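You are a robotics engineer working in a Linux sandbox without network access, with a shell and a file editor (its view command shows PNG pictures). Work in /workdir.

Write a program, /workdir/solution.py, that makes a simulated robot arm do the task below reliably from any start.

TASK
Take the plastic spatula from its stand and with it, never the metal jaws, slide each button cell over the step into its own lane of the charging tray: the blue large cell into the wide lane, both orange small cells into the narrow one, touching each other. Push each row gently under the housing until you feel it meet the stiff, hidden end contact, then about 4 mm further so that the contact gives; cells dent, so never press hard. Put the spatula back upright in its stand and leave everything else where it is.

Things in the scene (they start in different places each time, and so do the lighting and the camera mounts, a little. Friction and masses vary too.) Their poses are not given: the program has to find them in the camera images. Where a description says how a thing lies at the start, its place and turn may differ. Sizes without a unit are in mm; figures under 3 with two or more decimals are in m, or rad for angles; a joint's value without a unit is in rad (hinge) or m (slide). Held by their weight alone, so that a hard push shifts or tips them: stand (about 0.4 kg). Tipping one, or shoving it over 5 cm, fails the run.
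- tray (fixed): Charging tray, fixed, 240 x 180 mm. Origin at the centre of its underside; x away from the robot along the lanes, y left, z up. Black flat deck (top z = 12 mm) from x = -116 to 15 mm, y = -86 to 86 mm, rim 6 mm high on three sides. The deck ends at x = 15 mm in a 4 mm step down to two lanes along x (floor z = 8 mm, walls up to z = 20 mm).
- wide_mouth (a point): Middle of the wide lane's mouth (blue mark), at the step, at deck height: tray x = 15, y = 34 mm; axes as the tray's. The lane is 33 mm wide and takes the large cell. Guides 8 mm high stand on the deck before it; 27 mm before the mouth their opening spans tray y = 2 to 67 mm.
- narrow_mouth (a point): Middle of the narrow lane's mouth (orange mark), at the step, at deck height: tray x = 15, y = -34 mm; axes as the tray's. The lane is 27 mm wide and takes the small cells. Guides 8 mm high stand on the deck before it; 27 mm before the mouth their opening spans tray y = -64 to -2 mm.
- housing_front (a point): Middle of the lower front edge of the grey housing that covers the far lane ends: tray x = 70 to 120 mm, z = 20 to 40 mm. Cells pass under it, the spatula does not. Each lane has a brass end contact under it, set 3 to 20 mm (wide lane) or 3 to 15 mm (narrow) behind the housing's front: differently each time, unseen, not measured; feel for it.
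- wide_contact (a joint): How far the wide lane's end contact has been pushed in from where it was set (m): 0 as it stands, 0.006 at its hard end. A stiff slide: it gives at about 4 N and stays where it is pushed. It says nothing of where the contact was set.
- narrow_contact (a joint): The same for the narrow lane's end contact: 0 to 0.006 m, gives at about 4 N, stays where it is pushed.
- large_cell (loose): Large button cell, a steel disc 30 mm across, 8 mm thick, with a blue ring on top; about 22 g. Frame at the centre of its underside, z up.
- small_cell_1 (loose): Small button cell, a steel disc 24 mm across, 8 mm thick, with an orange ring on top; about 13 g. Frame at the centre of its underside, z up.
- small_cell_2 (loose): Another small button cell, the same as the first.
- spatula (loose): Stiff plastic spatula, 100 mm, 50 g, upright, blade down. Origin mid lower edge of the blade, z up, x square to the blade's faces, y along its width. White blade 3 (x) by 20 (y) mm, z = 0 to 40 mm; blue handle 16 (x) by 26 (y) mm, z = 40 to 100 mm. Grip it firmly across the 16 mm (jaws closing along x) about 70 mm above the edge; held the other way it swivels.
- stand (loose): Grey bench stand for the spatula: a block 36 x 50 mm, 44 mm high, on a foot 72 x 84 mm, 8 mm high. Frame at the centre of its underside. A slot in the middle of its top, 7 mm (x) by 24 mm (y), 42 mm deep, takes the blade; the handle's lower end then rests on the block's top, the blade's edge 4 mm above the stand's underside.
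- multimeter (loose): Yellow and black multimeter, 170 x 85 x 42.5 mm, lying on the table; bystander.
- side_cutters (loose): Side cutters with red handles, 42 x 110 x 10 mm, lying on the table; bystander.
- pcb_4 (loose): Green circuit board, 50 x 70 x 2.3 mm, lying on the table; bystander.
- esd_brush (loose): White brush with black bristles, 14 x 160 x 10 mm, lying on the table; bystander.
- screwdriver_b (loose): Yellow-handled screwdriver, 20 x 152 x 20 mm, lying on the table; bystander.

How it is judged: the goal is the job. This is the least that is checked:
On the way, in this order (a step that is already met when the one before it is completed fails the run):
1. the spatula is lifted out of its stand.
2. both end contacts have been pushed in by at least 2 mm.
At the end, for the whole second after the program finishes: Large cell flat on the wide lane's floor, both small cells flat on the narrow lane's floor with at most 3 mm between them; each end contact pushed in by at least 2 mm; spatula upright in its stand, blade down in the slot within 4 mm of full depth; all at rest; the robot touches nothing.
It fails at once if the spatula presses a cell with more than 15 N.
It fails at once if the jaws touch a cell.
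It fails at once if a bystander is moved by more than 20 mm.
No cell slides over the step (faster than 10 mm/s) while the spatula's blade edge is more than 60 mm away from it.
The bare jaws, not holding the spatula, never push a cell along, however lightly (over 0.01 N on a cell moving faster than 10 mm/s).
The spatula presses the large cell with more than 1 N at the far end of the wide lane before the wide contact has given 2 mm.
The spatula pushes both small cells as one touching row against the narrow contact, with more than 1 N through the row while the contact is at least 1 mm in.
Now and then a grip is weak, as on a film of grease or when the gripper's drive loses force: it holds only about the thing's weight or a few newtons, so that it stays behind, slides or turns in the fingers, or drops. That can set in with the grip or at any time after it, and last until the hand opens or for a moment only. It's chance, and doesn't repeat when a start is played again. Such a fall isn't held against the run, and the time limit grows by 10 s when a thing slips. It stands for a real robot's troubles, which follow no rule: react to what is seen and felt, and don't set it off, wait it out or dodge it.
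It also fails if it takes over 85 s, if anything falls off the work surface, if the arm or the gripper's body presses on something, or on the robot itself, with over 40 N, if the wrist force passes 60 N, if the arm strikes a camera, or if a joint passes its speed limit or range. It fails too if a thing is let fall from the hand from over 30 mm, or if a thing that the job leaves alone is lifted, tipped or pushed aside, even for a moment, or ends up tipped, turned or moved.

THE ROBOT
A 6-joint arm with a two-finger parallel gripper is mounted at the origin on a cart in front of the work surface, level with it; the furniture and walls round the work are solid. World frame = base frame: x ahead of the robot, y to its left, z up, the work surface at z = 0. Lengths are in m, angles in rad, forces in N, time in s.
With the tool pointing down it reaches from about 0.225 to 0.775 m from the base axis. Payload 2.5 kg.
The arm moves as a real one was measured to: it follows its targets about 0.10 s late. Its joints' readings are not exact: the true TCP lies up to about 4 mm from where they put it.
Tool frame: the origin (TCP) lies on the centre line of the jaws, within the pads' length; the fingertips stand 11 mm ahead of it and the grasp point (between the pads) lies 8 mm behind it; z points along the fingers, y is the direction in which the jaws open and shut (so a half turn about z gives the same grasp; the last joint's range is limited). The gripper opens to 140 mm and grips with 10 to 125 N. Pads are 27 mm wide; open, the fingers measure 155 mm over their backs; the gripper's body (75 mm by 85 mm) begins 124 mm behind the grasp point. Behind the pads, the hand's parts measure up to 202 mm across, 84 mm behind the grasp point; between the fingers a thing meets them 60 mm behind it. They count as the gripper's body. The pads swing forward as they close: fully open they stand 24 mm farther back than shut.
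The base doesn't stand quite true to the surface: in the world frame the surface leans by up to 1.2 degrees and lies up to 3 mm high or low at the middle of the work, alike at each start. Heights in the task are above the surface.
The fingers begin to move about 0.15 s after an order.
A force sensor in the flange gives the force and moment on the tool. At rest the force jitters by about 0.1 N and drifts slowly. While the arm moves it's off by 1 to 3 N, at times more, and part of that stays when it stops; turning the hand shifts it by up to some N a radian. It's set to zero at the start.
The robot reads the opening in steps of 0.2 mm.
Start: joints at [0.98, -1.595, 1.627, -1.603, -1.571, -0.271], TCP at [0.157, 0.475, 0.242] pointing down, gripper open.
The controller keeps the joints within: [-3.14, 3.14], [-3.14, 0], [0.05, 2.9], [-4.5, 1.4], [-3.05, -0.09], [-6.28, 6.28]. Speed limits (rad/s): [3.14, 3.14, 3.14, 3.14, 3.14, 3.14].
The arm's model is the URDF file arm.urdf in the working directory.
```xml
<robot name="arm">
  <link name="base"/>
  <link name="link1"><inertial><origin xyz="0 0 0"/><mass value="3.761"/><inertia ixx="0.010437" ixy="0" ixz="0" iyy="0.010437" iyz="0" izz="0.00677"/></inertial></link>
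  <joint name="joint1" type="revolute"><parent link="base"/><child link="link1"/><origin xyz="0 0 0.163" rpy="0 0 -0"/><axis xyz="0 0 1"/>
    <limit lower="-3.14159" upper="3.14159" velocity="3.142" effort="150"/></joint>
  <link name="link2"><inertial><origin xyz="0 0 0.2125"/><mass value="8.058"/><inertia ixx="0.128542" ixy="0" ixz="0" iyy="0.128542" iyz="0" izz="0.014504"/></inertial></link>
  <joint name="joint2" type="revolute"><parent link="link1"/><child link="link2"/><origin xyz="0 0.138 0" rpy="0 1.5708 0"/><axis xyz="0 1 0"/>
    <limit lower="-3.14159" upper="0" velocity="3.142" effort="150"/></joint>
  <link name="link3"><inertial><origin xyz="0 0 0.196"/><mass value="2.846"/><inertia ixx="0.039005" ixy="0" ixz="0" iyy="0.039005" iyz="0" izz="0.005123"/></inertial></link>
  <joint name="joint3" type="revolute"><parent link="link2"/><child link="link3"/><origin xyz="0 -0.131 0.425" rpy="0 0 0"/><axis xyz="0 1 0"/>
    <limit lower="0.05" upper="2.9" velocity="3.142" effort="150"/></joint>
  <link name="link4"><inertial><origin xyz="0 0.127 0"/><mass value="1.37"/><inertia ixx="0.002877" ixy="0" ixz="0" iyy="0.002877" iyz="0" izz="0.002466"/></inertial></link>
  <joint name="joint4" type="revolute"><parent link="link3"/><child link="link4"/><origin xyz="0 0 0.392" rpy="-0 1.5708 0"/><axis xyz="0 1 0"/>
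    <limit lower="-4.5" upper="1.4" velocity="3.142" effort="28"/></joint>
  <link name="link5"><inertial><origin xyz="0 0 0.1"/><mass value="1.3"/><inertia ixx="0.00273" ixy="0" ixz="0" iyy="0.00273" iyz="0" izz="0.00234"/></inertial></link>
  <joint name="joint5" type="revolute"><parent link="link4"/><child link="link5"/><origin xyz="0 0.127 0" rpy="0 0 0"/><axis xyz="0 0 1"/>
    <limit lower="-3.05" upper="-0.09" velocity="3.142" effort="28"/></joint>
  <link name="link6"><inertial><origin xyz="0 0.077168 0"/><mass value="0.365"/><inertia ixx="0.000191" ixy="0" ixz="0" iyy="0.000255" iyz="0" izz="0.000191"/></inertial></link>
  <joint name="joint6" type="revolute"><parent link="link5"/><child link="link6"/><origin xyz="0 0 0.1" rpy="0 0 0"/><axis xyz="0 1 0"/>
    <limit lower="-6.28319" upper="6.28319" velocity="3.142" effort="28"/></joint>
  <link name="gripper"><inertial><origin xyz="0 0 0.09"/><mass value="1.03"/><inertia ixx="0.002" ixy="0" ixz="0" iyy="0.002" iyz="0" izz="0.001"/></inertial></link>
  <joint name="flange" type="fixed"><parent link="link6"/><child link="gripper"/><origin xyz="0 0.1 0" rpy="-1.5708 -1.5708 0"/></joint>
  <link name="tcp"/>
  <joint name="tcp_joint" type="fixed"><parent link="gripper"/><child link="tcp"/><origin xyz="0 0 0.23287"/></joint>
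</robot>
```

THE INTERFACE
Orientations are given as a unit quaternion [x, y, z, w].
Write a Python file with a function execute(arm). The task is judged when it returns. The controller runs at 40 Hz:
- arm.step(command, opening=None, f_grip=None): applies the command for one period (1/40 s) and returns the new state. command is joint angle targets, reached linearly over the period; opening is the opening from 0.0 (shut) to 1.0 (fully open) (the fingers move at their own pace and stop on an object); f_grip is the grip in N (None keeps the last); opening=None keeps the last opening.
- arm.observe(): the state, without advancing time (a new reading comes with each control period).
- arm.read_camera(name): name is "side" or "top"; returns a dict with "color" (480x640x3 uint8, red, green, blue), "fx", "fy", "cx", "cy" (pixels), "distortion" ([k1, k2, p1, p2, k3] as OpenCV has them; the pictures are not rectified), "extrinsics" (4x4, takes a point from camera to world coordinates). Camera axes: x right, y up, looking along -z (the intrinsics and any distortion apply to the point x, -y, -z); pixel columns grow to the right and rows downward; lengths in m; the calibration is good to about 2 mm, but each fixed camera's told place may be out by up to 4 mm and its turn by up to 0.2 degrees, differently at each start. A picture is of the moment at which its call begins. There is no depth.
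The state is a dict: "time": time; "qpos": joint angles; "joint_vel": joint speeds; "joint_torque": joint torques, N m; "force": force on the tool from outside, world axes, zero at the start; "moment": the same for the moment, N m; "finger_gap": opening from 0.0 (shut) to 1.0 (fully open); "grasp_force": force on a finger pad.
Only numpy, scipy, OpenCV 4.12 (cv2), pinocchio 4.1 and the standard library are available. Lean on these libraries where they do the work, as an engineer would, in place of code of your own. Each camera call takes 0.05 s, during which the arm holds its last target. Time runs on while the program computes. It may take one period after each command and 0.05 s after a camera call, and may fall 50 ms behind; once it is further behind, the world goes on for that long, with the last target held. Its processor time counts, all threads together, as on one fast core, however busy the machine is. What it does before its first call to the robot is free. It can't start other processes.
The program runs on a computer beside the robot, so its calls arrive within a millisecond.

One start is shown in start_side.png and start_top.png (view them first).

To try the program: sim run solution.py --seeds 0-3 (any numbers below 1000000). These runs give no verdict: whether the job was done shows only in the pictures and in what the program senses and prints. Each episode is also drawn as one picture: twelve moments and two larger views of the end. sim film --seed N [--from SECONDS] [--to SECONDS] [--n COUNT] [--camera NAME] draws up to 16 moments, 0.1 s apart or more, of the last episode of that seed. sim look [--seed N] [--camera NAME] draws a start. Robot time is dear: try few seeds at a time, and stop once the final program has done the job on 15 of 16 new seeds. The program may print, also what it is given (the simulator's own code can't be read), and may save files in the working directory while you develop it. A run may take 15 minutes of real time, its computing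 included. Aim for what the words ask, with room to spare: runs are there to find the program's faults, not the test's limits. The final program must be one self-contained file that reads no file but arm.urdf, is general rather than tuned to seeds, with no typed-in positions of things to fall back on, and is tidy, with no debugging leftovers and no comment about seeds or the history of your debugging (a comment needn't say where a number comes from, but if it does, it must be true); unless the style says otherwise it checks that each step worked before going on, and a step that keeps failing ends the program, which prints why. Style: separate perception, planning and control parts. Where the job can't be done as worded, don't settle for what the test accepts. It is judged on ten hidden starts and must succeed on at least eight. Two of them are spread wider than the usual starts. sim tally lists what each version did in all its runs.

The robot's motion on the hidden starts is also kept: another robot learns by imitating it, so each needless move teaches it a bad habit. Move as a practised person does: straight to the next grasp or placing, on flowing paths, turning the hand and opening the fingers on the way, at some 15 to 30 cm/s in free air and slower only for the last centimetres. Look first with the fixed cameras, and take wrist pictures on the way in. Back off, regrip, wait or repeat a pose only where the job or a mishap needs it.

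View /workdir/start_side.png

View /workdir/start_top.png

```bash
cd /workdir; ls -la; sim --help; sim run --help; sim look --help; sim film --help; nproc; python -V; pip list 2>/dev/null
```

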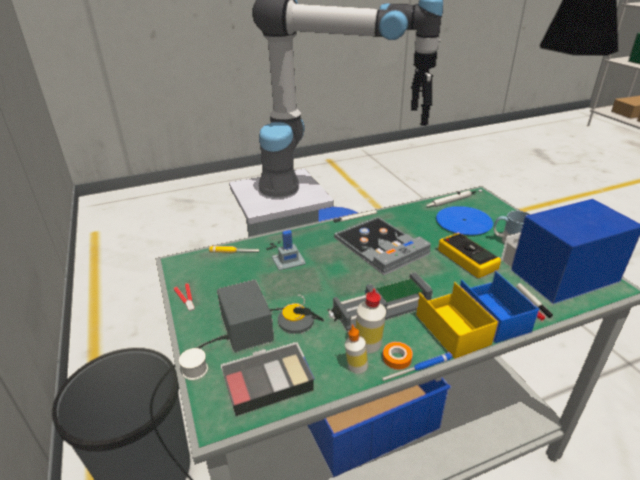

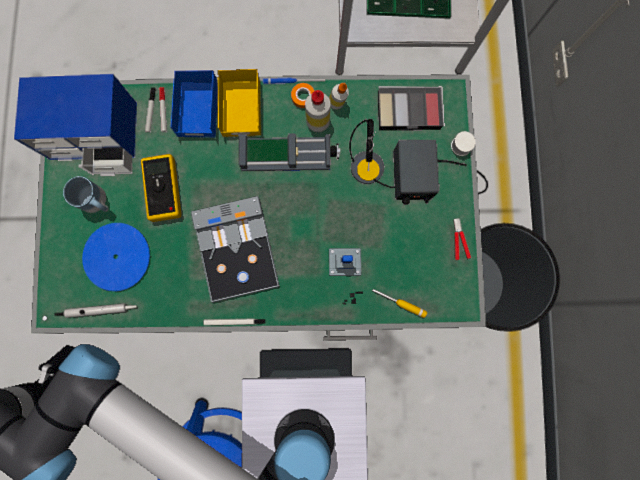

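```text
total 960
drwxr-xr-x  3 agent agent   4096 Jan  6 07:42 .
drwxr-xr-x 23 root  root    4096 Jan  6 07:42 ..
-rw-r--r--  1 agent agent   2854 Jan  1  1970 arm.urdf
drwxr-xr-x  2 agent agent   4096 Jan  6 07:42 pics
-rw-r--r--  1 agent agent 460790 Jan  1  1970 start_side.png
-rw-r--r--  1 agent agent 501953 Jan  1  1970 start_top.png
usage: sim [-h] {run,look,film,tally} ...

positional arguments:
  {run,look,film,tally}

options:
  -h, --help            show this help message and exit
usage: sim run [-h] [--seeds SEEDS] [--film] program

positional arguments:
  program

options:
  -h, --help     show this help message and exit
  --seeds SEEDS
  --film
usage: sim look [-h] [--seed SEED] [--camera CAMERA]

options:
  -h, --help       show this help message and exit
  --seed SEED
  --camera CAMERA
usage: sim film [-h] [--seed SEED] [--from START] [--to STOP] [--n N]
                [--camera CAMERA]

options:
  -h, --help       show this help message and exit
  --seed SEED
  --from START
  --to STOP
  --n N
  --camera CAMERA
4
Python 3.13.15
```

```bash
cd /workdir; ls pics; cat > grab.py <<'E'
import numpy as np, pickle, time, os
def execute(arm):
    s=arm.observe(); print(s)
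    d={n:[arm.read_camera(n) for _ in range(3)] for n in('top','side')}
    for n in d:
        print(n,{k:v for k,v in d[n][0].items() if k!='color'})
    os.makedirs('data',exist_ok=True)
    i=len(os.listdir('data'))
    pickle.dump(d,open('data/g%d_%d.pkl'%(i,os.getpid()),'wb'))
E
time sim run grab.py --seeds 0-1; ls data pics; sim look --seed 2; sim tally
```

```text
seed 0: ran (1.6 s)
  peaks (forces smoothed over 0.04 s; joint_speed as a share of its limit): {'wrist_N': 0.04, 'joint_speed': 0.0}
  printed:
    {'time': 0.0, 'qpos': array([ 0.979704, -1.5945  ,  1.6272  , -1.6035  , -1.5708  , -0.271308]), 'joint_vel': array([ 0.00118634, -0.00062415, -0.00110773, -0.00216975, -0.00109117,
           -0.00026888]), 'joint_torque': array([ 2.87604420e-01, -2.23280236e+01, -2.37220261e+01, -2.72137030e+00,
            2.69155811e-02,  2.26439065e-02]), 'force': array([0., 0., 0.]), 'moment': array([-7.19530994e-05, -1.01240310e-03,  6.12413162e-04]), 'grasp_force': 0.0, 'finger_gap': 1.0004285714285712}
    top {'fx': 515.6285598365602, 'fy': 515.6285598365602, 'cx': 312.73574283333545, 'cy': 239.57396103179542, 'distortion': array([-0.07863912,  0.        ,  0.        ,  0.        ,  0.        ]), 'extrinsics': array([[ 0.00399947,  0.99293405, -0.11860004,  0.34527798],
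           [-0.99986242,  0.00588001,  0.01551047,  0.00652305],
           [ 0.01609825,  0.11852169,  0.99282096,  1.34895446],
           [ 0.        ,  0.        ,  0.        ,  1.        ]])}
    side {'fx': 467.96471706800094, 'fy': 467.96471706800094, 'cx': 318.3103796581621, 'cy': 242.21144142921105, 'distortion': array([-0.01280746,  0.        ,  0.        ,  0.        ,  0.        ]), 'extrinsics': array([[ 0.36784358, -0.52320848,  0.76872881,  1.48451229],
           [ 0.92957673,  0.22827821, -0.28944113, -0.42096654],
           [-0.02404598,  0.82106147,  0.5703331 ,  0.79454471],
           [ 0.        ,  0.        ,  0.        ,  1.        ]])}
seed 1: ran (1.6 s)
  peaks (forces smoothed over 0.04 s; joint_speed as a share of its limit): {'wrist_N': 0.04, 'joint_speed': 0.0}
  printed:
    {'time': 0.0, 'qpos': array([ 0.979704, -1.5945  ,  1.6272  , -1.6035  , -1.5708  , -0.271296]), 'joint_vel': array([-0.00031305,  0.00043281, -0.00078794, -0.00135759,  0.00308115,
            0.001623  ]), 'joint_torque': array([  0.29987093, -22.4021991 , -23.69402968,  -2.71296984,
             0.08942297,   0.05269349]), 'force': array([0., 0., 0.]), 'moment': array([0.01173433, 0.00782243, 0.00442162]), 'grasp_force': 0.0, 'finger_gap': 1.0004285714285712}
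    top {'fx': 515.6285598365602, 'fy': 515.6285598365602, 'cx': 312.73574283333545, 'cy': 239.57396103179542, 'distortion': array([-0.07863912,  0.        ,  0.        ,  0.        ,  0.        ]), 'extrinsics': array([[-0.01944723,  0.99538824, -0.09393642,  0.34755328],
           [-0.99960781, -0.01746372,  0.0218916 , -0.00496197],
           [ 0.02015016,  0.09432531,  0.99533748,  1.34624056],
           [ 0.        ,  0.        ,  0.        ,  1.        ]])}
    side {'fx': 467.96471706800094, 'fy': 467.96471706800094, 'cx': 318.3103796581621, 'cy': 242.21144142921105, 'distortion': array([-0.01280746,  0.        ,  0.        ,  0.        ,  0.        ]), 'extrinsics': array([[ 0.35127476, -0.5438119 ,  0.76215134,  1.5018295 ],
           [ 0.93607641,  0.22064311, -0.27400289, -0.41544346],
           [-0.01915741,  0.80968218,  0.58655584,  0.81759001],
           [ 0.        ,  0.        ,  0.        ,  1.        ]])}
2 run
data:
g0_889.pkl
g1_890.pkl

pics:
picture: /workdir/pics/look_1.png
version 1, grab.py: 2 runs, on seeds 0-1; peak wrist force 0 N, highest fall 0 mm, largest shift of a thing to be left alone 0 mm
The program as it stands hasn't run.

real	0m6.965s
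user	0m0.034s
sys	0m0.000s
```

```bash
cd /workdir; for s in 3 4 5 6 7 8 9 10; do sim look --seed $s --camera top; done; python -c "
import cv2,glob
for f in sorted(glob.glob('pics/*')): print(f,cv2.imread(f).shape)"
```

View /workdir/pics/look_1.png

```text
picture: /workdir/pics/look_2.png
picture: /workdir/pics/look_3.png
picture: /workdir/pics/look_4.png
picture: /workdir/pics/look_5.png
picture: /workdir/pics/look_6.png
picture: /workdir/pics/look_7.png
picture: /workdir/pics/look_8.png
picture: /workdir/pics/look_9.png
pics/look_1.png (480, 640, 3)
pics/look_2.png (480, 640, 3)
pics/look_3.png (480, 640, 3)
pics/look_4.png (480, 640, 3)
pics/look_5.png (480, 640, 3)
pics/look_6.png (480, 640, 3)
pics/look_7.png (480, 640, 3)
pics/look_8.png (480, 640, 3)
pics/look_9.png (480, 640, 3)
```

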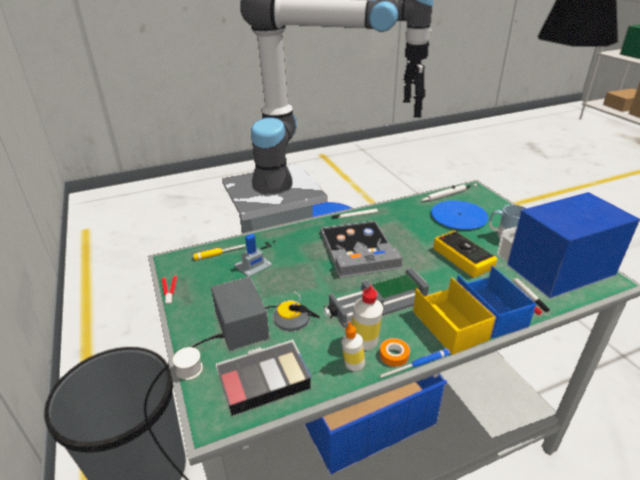

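```bash
cd /workdir; python -c "
import cv2,glob,numpy as np,pickle
ims=[cv2.imread('pics/look_%d.png'%i)[160:340,160:420] for i in range(2,10)]
ims=[cv2.resize(i,None,fx=2,fy=2,interpolation=cv2.INTER_CUBIC) for i in ims]
ims.append(ims[0]*0)
cv2.imwrite('m.png',np.vstack([np.hstack(ims[i:i+3]) for i in (0,3,6)]))
d=pickle.load(open('data/g0_889.pkl','rb'))
t=d['top'][0]['color'][...,::-1]; s=d['side'][0]['color'][...,::-1]
cv2.imwrite('z.png',np.vstack([cv2.resize(t[185:310,180:380],None,fx=7,fy=7,interpolation=cv2.INTER_CUBIC),cv2.resize(s[205:285,250:450],None,fx=7,fy=7,interpolation=cv2.INTER_CUBIC)]))
print((d['top'][0]['color'].astype(float)-d['top'][1]['color']).std(),(d['side'][0]['color'].astype(float)-d['side'][1]['color']).std())
"
```

View /workdir/m.png

View /workdir/z.png

```text
3.4232544097000455 2.372227449006609
```

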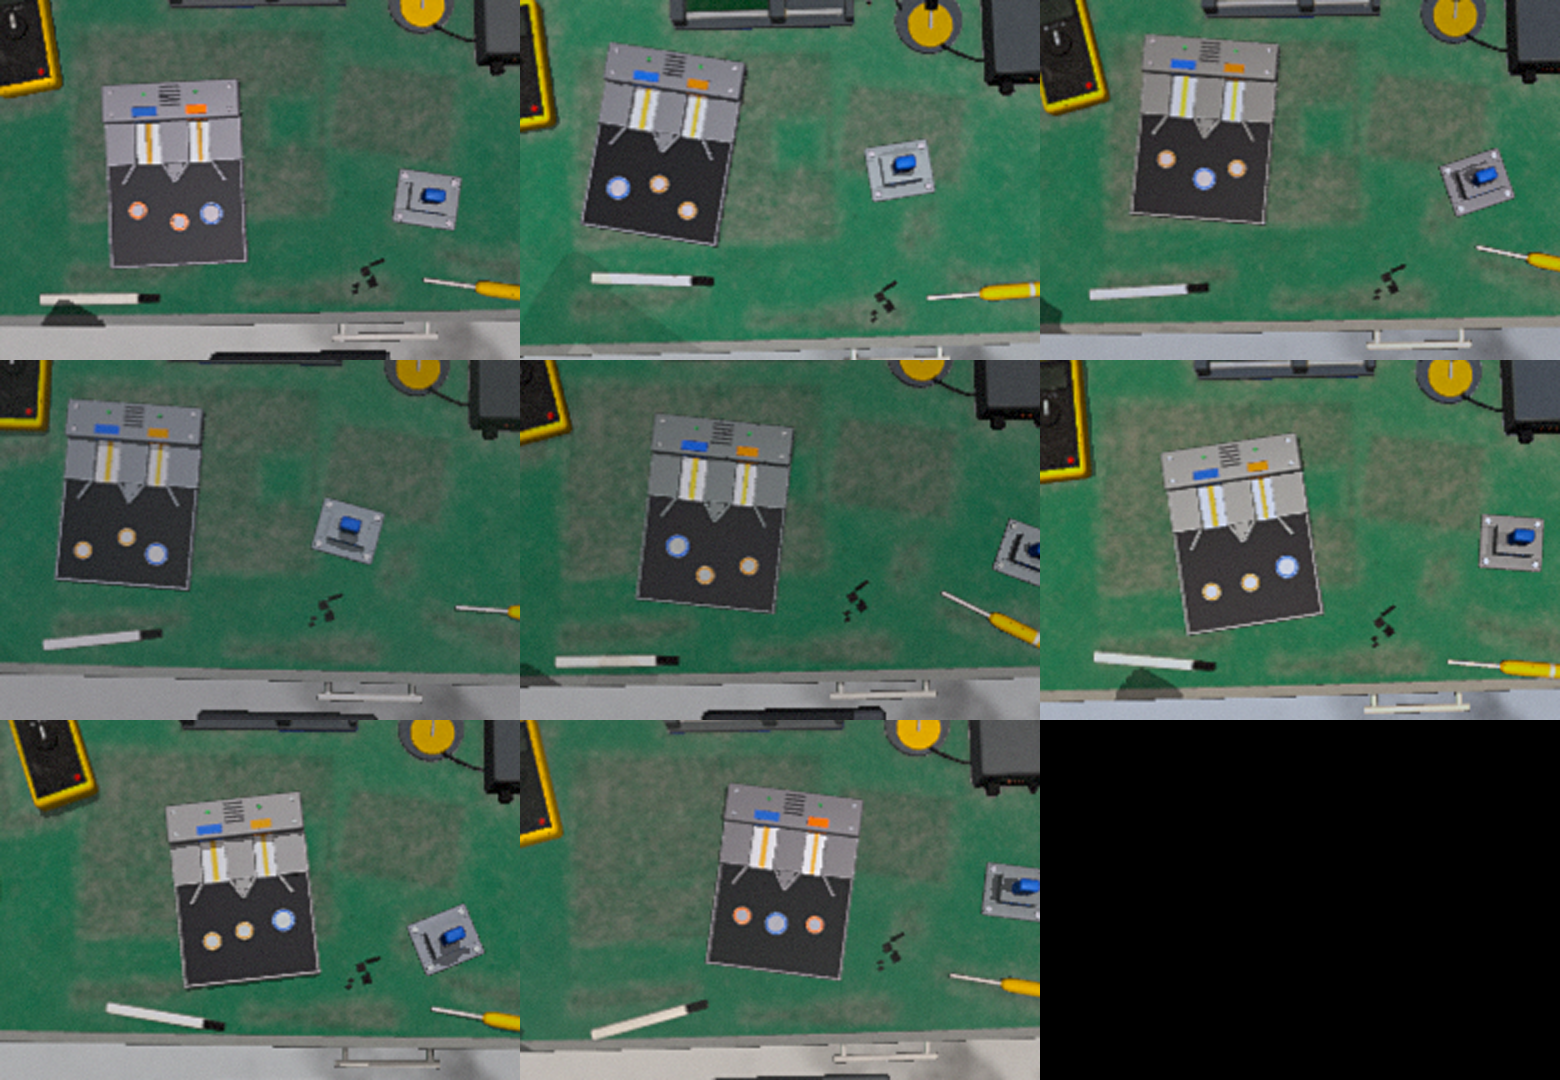

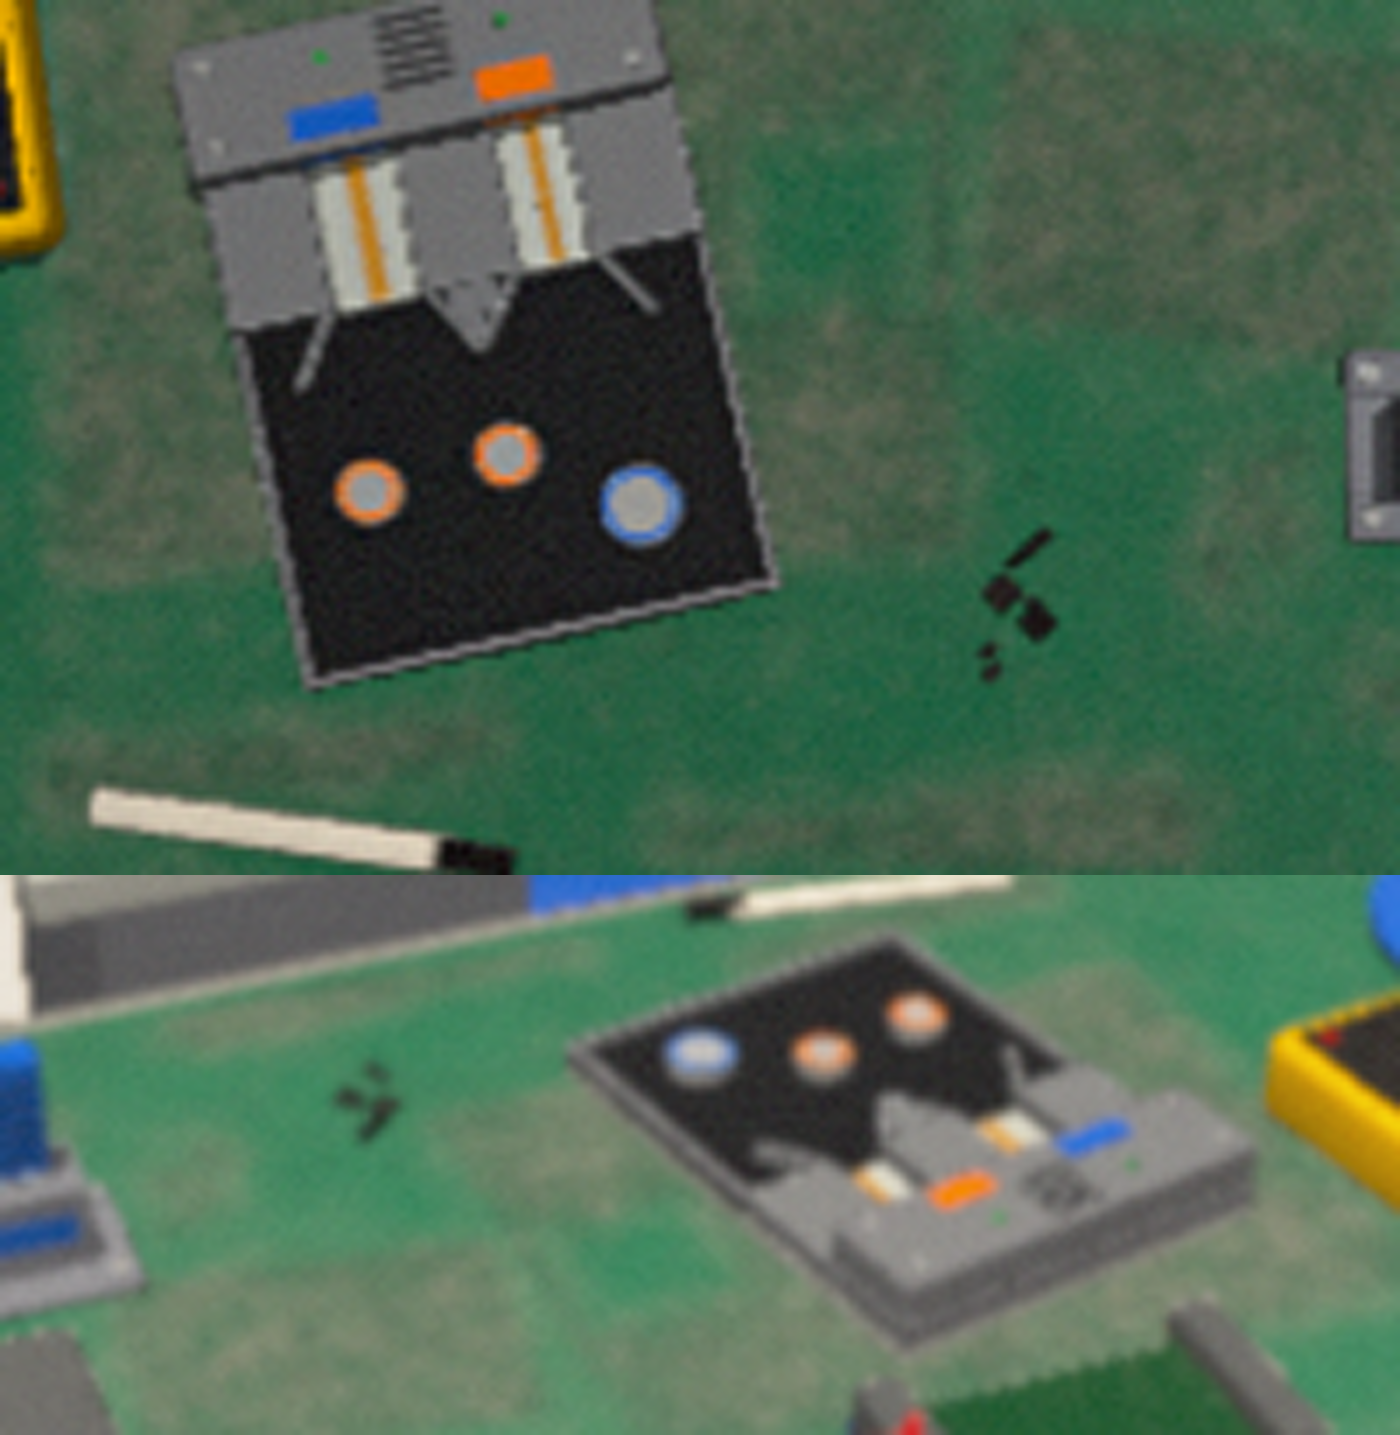

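```bash
cd /workdir; sim run grab.py --seeds 2-5 | grep -c ran; python -c "
import cv2,glob,numpy as np,pickle
rows=[]
for f in sorted(glob.glob('data/g*')):
  d=pickle.load(open(f,'rb')); r=[]
  for n,(a,b,c,e) in (('top',(215,300,320,440)),('side',(210,290,200,320))):
    t=np.mean([x['color'][...,::-1] for x in d[n]],0).astype(np.uint8)
    w=t[a:b,c:e].astype(int); m=(w[...,0]-w[...,2]>70)&(w[...,0]-w[...,1]>30); y,x=np.argwhere(m).mean(0).astype(int)+(a,c)
    r.append(cv2.resize(t[y-22:y+26,x-24:x+24],None,fx=8,fy=8,interpolation=cv2.INTER_NEAREST))
  rows.append(np.hstack(r))
cv2.imwrite('z.png',np.vstack([np.hstack(rows[i:i+2]) for i in (0,2,4)]))
"
```

View /workdir/z.png

```text
4
```

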